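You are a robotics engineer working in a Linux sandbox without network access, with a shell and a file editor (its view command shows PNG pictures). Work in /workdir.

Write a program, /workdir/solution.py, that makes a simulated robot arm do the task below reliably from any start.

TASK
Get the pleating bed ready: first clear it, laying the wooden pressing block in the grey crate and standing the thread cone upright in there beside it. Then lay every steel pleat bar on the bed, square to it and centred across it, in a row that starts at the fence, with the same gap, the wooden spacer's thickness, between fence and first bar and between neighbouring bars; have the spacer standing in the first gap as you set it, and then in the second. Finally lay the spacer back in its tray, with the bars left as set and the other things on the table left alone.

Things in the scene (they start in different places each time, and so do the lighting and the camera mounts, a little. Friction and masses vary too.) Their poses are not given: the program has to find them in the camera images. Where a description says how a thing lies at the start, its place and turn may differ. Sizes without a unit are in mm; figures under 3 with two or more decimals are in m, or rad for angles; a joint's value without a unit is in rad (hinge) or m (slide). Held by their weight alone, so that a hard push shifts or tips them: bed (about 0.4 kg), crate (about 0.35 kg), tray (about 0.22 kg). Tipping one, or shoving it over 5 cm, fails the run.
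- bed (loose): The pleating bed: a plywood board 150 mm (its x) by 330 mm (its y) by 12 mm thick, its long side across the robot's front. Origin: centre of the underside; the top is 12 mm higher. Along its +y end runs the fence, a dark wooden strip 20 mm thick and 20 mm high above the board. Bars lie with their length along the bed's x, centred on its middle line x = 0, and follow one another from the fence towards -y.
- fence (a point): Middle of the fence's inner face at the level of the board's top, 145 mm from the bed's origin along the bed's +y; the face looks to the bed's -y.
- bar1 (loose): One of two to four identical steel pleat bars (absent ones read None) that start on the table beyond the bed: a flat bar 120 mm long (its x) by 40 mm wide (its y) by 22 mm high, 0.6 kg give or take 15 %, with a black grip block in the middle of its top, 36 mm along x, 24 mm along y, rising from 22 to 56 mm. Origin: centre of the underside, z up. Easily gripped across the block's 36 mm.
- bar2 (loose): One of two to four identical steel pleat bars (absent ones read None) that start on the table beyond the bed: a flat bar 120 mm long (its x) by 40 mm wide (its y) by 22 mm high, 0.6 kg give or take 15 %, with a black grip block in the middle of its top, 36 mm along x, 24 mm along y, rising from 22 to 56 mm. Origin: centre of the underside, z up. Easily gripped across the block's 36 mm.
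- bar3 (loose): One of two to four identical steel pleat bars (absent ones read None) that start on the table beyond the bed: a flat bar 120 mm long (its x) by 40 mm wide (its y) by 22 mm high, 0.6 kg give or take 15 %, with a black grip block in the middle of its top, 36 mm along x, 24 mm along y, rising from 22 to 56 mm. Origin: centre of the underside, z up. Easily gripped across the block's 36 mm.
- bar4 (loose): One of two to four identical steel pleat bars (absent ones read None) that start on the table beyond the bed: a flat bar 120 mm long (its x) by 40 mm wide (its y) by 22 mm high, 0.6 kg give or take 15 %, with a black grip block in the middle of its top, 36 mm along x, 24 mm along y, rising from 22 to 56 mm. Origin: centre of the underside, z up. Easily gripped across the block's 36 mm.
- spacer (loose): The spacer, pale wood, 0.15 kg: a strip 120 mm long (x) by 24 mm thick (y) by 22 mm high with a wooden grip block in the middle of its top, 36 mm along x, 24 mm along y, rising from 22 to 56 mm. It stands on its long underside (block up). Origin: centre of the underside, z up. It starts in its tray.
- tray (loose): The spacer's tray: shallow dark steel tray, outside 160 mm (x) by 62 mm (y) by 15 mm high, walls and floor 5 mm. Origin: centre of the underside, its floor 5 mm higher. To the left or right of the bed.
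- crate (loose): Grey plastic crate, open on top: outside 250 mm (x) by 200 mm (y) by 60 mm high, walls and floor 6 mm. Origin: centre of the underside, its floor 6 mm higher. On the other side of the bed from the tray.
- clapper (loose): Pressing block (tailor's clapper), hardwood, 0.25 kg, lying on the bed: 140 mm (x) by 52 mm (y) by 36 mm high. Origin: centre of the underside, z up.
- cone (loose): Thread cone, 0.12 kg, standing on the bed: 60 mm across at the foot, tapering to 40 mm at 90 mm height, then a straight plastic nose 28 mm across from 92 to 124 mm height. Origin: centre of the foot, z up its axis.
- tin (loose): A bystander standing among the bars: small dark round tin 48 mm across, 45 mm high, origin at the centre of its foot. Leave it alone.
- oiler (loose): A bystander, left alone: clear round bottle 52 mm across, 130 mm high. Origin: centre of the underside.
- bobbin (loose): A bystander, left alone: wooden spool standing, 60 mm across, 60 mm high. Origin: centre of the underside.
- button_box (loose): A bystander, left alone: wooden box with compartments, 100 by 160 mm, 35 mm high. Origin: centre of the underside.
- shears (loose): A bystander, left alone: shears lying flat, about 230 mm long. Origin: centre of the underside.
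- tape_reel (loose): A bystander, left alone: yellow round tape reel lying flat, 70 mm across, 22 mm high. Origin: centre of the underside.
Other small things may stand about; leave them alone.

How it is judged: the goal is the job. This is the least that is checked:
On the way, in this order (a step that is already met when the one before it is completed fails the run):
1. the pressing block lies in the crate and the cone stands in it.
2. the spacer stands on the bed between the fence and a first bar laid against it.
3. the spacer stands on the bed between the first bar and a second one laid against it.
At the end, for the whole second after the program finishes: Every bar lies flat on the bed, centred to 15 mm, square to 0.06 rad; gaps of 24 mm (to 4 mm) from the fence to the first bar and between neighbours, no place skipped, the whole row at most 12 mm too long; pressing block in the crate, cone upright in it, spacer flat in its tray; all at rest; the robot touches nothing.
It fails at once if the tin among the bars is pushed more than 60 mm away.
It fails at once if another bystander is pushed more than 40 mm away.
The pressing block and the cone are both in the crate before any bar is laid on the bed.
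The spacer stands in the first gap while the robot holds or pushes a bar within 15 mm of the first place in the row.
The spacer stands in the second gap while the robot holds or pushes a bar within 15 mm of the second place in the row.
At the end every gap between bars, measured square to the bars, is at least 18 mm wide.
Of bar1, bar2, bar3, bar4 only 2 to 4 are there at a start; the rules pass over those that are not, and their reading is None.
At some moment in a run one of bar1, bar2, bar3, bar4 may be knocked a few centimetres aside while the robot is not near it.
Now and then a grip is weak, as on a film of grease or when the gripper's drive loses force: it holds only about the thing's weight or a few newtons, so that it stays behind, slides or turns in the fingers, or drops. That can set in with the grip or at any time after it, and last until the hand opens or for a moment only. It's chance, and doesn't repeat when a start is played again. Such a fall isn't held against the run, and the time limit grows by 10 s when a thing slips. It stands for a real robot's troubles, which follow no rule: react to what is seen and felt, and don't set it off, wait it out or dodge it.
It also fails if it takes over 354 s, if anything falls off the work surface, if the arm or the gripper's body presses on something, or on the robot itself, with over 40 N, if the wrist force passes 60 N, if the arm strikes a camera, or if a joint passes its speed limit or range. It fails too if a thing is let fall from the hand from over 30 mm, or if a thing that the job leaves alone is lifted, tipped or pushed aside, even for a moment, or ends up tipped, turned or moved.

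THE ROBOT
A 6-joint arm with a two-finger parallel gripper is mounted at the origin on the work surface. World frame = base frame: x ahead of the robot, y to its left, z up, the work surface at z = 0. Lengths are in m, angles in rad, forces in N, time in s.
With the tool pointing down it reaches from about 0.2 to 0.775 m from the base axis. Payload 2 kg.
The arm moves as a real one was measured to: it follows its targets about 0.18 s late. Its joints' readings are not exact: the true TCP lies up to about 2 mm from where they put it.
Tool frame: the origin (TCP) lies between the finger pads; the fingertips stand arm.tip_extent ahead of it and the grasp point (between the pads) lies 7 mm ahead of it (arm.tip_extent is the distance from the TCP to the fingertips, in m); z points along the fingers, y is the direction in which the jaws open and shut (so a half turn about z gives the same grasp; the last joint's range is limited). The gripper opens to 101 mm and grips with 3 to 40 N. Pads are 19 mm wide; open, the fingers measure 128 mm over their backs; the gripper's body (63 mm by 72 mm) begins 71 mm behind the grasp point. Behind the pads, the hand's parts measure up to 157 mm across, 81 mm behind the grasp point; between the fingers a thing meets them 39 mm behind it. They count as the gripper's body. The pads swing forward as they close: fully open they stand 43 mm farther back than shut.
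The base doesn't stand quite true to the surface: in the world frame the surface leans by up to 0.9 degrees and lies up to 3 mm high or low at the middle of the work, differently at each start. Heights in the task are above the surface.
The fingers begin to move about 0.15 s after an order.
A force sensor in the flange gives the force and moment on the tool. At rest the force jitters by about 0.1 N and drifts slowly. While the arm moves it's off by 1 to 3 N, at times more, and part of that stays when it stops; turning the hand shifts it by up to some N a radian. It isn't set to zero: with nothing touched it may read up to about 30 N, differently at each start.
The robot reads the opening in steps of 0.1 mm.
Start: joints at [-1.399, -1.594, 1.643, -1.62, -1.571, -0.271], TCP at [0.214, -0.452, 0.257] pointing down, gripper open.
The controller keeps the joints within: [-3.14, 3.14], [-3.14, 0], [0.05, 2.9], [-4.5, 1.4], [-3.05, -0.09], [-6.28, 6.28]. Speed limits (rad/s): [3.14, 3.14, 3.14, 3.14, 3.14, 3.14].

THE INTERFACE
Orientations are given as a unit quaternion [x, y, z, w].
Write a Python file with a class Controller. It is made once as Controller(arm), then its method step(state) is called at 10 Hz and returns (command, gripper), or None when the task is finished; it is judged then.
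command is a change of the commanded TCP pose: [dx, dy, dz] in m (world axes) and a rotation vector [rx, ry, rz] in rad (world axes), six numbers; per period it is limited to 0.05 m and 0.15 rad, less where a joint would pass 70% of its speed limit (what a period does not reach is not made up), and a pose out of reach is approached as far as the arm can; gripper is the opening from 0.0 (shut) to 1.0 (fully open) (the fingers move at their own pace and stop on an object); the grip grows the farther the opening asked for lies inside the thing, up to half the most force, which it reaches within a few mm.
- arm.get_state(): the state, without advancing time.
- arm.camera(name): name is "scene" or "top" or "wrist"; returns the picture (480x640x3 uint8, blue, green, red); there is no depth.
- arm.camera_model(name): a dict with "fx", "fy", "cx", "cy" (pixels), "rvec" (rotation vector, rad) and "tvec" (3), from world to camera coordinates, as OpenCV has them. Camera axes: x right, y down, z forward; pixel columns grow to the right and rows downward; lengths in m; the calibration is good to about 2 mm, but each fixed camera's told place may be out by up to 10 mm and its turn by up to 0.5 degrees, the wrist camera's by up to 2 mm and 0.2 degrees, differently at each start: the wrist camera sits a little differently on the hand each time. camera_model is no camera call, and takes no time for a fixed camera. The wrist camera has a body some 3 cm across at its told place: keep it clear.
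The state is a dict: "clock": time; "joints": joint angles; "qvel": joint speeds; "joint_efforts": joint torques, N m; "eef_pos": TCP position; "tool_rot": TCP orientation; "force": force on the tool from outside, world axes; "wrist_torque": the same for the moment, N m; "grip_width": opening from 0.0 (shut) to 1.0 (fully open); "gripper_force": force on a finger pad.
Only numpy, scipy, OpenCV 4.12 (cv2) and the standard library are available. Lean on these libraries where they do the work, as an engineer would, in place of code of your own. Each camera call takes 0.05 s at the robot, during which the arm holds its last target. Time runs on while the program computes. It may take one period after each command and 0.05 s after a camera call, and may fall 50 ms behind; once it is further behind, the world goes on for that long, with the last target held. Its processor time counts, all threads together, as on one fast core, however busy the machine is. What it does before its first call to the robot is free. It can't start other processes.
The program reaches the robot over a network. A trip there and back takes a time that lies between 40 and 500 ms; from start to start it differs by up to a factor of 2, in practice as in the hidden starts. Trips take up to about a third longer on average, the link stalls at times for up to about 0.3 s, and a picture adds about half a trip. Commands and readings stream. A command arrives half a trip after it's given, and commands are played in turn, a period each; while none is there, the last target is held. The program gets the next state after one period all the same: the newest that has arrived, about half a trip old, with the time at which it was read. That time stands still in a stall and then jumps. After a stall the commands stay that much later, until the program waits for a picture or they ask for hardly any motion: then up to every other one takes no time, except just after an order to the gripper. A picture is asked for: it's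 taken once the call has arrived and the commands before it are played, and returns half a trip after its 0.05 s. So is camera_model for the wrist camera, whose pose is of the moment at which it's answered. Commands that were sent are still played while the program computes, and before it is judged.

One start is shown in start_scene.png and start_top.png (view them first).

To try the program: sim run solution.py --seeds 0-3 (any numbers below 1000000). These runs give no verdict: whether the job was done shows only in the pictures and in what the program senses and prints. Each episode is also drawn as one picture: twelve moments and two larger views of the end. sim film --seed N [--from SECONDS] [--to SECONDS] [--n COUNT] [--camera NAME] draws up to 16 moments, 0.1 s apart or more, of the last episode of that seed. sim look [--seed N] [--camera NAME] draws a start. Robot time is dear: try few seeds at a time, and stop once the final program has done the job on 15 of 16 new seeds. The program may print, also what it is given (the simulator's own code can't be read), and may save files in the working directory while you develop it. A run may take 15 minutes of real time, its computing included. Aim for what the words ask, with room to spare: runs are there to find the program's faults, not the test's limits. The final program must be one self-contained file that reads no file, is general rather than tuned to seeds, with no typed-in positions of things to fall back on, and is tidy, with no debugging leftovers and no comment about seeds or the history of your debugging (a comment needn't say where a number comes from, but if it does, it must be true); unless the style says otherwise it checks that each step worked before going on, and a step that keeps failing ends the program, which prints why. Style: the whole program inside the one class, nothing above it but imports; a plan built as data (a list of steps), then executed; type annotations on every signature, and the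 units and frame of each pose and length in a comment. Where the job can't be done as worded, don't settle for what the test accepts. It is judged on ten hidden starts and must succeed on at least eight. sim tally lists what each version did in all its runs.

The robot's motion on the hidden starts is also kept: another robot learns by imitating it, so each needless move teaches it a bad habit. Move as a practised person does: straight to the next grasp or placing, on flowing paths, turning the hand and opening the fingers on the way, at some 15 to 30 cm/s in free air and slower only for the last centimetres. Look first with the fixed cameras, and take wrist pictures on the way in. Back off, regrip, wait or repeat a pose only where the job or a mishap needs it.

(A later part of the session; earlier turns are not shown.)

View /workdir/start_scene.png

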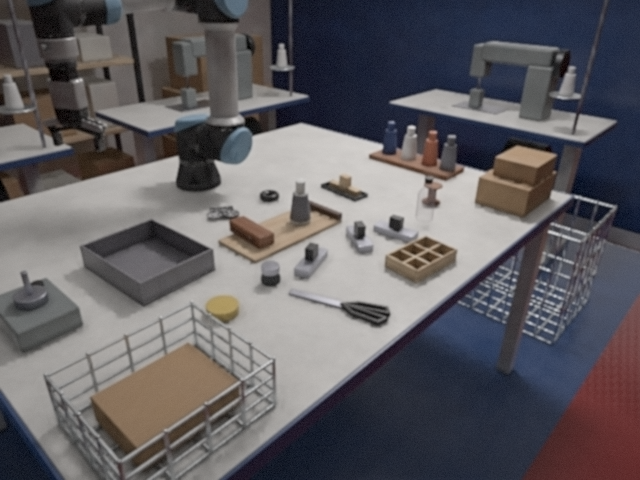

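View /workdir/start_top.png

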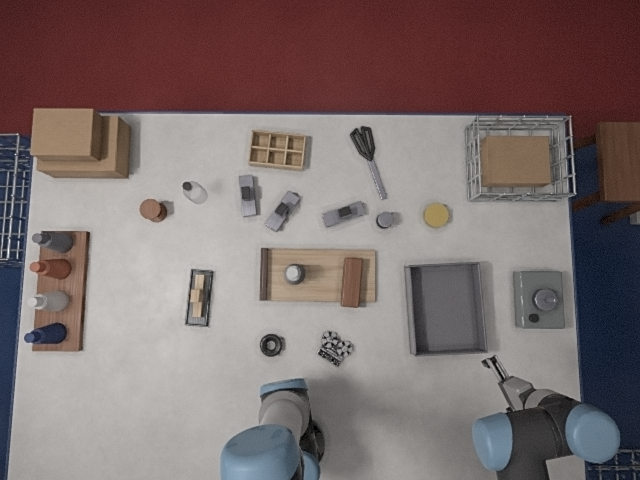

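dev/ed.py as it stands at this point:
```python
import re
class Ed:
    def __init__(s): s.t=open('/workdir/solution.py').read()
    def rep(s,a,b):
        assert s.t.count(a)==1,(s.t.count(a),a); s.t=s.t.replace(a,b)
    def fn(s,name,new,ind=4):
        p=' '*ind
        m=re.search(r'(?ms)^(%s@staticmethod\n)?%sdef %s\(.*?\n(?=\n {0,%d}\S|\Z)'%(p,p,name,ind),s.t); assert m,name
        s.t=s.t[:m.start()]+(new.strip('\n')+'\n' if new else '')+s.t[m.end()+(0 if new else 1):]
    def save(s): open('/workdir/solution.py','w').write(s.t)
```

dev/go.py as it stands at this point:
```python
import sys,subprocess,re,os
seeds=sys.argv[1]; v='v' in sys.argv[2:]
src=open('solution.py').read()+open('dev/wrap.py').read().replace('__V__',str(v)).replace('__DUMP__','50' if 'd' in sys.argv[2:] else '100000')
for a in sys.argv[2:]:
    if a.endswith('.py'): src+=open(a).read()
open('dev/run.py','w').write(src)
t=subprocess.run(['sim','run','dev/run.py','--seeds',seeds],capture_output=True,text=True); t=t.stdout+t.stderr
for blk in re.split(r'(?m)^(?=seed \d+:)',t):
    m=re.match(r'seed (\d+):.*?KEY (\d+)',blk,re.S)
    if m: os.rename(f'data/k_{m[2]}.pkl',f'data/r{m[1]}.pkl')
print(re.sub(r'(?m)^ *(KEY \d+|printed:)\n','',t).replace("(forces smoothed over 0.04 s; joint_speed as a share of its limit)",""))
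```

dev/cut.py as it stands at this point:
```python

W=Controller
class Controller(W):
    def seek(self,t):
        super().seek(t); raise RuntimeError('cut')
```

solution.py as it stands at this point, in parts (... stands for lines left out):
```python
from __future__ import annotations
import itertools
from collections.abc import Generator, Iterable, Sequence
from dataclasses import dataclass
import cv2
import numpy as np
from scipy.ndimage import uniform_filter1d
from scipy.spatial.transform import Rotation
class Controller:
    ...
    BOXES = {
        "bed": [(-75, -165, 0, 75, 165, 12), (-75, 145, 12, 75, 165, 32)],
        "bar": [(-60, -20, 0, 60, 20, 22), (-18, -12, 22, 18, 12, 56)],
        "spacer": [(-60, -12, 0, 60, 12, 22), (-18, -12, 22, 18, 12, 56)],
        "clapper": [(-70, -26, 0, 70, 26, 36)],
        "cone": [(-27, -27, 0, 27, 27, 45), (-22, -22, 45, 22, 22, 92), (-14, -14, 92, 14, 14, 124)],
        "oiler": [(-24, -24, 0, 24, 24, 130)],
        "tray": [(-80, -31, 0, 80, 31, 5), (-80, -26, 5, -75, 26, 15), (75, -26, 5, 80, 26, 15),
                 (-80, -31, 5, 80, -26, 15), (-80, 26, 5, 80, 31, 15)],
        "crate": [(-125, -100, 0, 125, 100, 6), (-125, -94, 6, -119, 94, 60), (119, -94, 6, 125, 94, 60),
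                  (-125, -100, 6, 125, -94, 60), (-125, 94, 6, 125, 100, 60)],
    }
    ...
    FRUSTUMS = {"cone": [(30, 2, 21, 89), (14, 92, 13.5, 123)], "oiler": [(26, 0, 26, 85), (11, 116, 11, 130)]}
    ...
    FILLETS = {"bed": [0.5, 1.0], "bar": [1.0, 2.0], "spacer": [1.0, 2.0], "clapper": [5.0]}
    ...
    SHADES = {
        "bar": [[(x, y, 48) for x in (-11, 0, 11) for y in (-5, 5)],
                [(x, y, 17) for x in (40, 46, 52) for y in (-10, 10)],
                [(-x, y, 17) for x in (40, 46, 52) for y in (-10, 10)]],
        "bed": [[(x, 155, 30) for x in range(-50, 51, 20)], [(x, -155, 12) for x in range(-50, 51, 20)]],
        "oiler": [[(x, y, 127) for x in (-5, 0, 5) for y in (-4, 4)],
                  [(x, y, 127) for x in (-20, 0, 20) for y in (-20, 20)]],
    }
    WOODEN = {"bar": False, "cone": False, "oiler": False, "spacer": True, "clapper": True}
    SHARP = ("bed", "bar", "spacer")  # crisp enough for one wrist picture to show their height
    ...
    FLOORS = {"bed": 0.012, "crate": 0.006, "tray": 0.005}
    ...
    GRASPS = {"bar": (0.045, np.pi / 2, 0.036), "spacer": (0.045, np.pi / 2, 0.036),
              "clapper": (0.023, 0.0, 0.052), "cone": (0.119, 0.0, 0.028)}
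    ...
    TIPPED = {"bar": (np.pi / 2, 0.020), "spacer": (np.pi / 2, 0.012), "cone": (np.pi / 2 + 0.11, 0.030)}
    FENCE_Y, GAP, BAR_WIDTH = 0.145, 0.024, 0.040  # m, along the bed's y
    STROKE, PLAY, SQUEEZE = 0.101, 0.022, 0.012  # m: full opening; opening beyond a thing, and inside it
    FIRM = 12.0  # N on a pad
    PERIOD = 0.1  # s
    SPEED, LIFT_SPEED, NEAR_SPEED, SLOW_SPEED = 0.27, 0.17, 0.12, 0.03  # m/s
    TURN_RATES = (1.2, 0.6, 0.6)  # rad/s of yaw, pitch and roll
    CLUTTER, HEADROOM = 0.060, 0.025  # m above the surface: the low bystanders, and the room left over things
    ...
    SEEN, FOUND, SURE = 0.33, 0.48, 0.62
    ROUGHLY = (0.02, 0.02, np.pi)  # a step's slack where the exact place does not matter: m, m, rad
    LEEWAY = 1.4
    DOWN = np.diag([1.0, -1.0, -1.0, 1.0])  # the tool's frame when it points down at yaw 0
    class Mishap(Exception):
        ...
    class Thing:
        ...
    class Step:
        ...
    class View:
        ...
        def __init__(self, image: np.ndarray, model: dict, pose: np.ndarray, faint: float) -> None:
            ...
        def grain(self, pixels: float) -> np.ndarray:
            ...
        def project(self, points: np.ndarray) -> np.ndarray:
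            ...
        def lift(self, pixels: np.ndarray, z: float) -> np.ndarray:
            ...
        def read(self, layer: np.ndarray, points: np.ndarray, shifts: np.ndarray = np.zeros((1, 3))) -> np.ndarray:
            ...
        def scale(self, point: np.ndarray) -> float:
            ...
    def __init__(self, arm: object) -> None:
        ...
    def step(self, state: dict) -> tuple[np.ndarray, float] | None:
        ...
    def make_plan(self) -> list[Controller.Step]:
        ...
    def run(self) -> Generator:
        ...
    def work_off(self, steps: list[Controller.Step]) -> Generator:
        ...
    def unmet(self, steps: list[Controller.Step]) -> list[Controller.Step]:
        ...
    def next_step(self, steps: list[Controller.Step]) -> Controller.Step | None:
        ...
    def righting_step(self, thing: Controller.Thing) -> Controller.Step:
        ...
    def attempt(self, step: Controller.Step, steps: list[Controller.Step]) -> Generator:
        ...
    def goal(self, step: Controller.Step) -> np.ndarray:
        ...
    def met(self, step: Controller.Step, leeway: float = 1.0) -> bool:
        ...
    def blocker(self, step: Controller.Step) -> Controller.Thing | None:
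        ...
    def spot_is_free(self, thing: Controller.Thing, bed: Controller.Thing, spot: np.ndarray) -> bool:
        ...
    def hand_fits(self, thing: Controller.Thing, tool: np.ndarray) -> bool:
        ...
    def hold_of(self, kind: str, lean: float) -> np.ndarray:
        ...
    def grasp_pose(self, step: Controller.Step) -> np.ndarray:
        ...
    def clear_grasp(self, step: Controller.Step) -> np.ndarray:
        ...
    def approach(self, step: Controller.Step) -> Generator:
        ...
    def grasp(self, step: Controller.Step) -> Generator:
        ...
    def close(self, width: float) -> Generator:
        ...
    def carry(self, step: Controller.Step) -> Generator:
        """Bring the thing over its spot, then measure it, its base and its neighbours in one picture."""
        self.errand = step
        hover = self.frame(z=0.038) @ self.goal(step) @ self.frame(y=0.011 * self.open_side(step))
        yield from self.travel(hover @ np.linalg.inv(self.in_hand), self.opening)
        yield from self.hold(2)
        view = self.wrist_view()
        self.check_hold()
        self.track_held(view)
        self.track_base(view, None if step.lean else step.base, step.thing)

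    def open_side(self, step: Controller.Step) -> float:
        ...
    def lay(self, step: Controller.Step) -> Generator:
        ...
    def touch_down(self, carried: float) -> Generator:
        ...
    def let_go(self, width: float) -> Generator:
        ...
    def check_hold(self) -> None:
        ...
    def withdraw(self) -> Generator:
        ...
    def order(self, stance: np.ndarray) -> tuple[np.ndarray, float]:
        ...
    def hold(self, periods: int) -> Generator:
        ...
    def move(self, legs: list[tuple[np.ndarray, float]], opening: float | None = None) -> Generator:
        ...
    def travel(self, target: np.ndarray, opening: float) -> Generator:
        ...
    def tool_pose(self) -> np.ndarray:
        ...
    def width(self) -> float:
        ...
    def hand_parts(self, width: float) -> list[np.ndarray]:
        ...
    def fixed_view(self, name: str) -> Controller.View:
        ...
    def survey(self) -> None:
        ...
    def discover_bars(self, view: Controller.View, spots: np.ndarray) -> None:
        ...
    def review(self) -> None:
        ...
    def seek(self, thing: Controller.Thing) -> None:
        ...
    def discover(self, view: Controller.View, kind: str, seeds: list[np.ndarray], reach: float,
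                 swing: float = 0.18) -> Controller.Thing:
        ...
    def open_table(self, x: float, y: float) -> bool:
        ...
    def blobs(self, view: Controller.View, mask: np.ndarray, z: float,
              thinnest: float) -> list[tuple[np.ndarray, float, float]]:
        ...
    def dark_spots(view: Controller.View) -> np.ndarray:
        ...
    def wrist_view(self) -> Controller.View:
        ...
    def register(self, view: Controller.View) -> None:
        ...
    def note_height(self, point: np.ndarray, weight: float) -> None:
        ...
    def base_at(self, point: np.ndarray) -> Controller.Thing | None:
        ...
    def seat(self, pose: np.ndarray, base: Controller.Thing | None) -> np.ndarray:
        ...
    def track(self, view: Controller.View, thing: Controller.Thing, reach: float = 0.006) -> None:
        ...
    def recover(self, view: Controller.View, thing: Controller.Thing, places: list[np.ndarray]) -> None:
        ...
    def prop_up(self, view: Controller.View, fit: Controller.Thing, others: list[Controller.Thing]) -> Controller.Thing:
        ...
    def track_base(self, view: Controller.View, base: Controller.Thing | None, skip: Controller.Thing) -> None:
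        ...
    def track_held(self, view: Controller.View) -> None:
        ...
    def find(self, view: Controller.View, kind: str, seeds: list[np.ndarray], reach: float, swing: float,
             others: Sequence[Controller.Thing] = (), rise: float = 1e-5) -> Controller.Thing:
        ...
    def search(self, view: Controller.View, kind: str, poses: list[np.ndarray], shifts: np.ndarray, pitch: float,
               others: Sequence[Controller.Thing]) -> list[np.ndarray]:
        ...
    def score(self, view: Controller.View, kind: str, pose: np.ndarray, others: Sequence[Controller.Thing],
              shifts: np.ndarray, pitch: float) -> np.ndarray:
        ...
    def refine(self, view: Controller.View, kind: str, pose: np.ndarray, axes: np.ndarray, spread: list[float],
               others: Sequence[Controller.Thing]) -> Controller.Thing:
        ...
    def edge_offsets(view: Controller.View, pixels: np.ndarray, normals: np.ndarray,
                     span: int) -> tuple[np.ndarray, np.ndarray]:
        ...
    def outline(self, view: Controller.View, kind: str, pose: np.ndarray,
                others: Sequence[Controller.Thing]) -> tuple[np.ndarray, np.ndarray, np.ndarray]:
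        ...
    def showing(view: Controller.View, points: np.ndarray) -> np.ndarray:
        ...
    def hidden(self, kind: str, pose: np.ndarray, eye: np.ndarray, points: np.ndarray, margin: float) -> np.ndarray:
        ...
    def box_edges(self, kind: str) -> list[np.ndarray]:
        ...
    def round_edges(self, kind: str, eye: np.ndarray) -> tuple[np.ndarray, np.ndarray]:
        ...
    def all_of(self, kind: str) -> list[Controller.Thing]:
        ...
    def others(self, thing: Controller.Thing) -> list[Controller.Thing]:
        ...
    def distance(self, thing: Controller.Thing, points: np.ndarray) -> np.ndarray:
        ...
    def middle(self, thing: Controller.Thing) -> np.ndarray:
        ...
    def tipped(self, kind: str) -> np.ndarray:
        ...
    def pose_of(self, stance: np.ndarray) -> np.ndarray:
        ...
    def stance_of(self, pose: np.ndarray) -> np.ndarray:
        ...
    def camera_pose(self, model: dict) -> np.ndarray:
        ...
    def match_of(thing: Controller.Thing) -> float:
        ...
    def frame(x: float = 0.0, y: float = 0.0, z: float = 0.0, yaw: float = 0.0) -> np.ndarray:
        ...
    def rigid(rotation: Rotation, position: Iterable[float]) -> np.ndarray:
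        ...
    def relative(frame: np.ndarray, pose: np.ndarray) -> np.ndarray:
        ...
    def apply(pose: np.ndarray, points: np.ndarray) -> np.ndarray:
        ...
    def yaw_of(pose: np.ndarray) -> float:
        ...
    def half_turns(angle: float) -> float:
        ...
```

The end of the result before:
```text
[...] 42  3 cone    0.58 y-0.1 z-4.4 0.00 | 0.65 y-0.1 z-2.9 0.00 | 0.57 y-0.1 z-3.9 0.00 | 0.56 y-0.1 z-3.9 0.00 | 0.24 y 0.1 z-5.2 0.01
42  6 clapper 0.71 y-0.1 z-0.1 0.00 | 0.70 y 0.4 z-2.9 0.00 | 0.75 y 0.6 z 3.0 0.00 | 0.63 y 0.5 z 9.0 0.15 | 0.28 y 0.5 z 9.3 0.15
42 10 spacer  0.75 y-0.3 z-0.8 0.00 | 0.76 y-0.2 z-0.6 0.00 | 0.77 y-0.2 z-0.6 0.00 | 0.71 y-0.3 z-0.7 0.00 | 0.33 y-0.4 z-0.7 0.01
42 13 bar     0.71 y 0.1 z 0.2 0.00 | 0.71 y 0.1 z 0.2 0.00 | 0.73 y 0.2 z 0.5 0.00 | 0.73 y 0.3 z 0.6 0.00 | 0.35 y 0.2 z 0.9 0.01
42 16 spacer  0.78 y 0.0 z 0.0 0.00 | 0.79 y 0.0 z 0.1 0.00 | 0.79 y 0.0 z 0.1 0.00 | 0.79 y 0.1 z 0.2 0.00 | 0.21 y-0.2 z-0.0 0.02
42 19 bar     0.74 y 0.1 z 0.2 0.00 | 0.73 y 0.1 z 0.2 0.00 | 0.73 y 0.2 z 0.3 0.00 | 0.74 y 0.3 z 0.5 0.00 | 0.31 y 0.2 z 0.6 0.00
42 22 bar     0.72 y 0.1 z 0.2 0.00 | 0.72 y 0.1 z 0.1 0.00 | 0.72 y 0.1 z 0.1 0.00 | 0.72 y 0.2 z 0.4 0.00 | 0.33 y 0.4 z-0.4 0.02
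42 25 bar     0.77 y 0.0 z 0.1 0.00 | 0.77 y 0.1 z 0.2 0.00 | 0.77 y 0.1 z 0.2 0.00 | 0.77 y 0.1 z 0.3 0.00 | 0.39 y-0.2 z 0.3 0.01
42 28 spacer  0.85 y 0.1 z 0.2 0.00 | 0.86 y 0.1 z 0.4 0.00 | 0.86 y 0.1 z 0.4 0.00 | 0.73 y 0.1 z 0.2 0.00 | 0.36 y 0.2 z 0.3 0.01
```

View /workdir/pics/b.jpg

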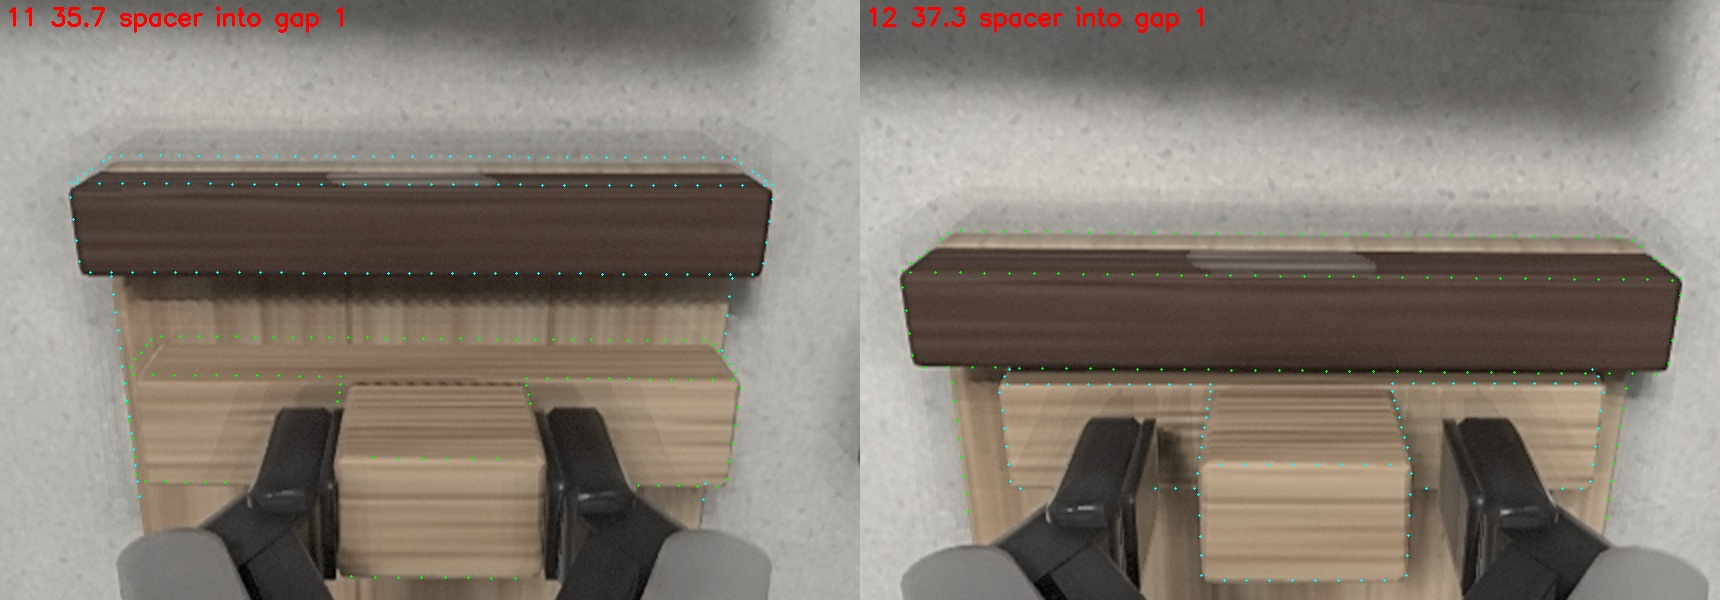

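```bash
cd /workdir; cat > dev/e8.py <<'E'
from ed import Ed
e=Ed()
e.rep("        hover = self.frame(z=0.038)","        # From this high, the pale spacer's ends show against the table rather than the pale bed.\n        hover = self.frame(z=0.055)")
e.save()
E
(cd dev; python3 e8.py); cat > dev/mkinj.py <<'E'
import sys
open('dev/inj.py','w').write('''
W=Controller
class Controller(W):
    PLAN=dict(%s); n=0; left=0
    def step(self,s):
        r=super().step(s)
        if r is None: return r
        self.n=self.n+1 if self.held else 0
        for k in list(self.PLAN):
            if self.phase.replace(' ','').startswith(k) and self.n==self.PLAN[k]:
                del self.PLAN[k]; self.left=2; self.w=s['grip_width']+.03; print('INJECT',k,s['clock'])
        if self.left: self.left-=1; return r[0],self.w
        return r
'''%sys.argv[1])
E
python3 dev/mkinj.py "cone=11,block=9,spacerintogap1=14,bar1=12,bar2=15"; python3 dev/go.py 1,8 dev/inj.py
```

```text
seed 1: ran (64.33 s, 9.63 s of it while the program computed)
  peaks : {'wrist_N': 2.55, 'joint_speed': 0.33}
    INJECT cone 7.1083
    7.7 s, cone into the crate: the cone slipped out of the fingers.
    8.8 s, cone into the crate: the cone is not where it was expected.
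    20.3 s, cone into the crate: the fingers got no firm hold.
    24.9 s, cone into the crate: the fingers got no firm hold.
    29.7 s, cone into the crate: the fingers got no firm hold.
    34.5 s, cone into the crate: the fingers got no firm hold.
    39.2 s, cone into the crate: the fingers got no firm hold.
    44.0 s, cone into the crate: the fingers got no firm hold.
    48.8 s, cone into the crate: the fingers got no firm hold.
    53.5 s, cone into the crate: the fingers got no firm hold.
    58.2 s, cone into the crate: the fingers got no firm hold.
    63.0 s, cone into the crate: the fingers got no firm hold.
    Stopped: 'cone into the crate' keeps failing.
seed 8: stopped at 48.61 s: the force at the wrist passed 60 N (48.61 s, 4.63 s of it while the program computed)
  peaks : {'wrist_N': 64.93, 'joint_speed': 0.41}
    INJECT cone 7.1833
    7.8 s, cone into the crate: the cone slipped out of the fingers.
    8.9 s, cone into the crate: the cone is not where it was expected.
    INJECT block 45.4333
    46.0 s, block into the crate: the clapper slipped out of the fingers.
seed 1 drawn, picture: /workdir/pics/film_67_1.png
seed 8 drawn, picture: /workdir/pics/film_67_8.png
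2 run
```

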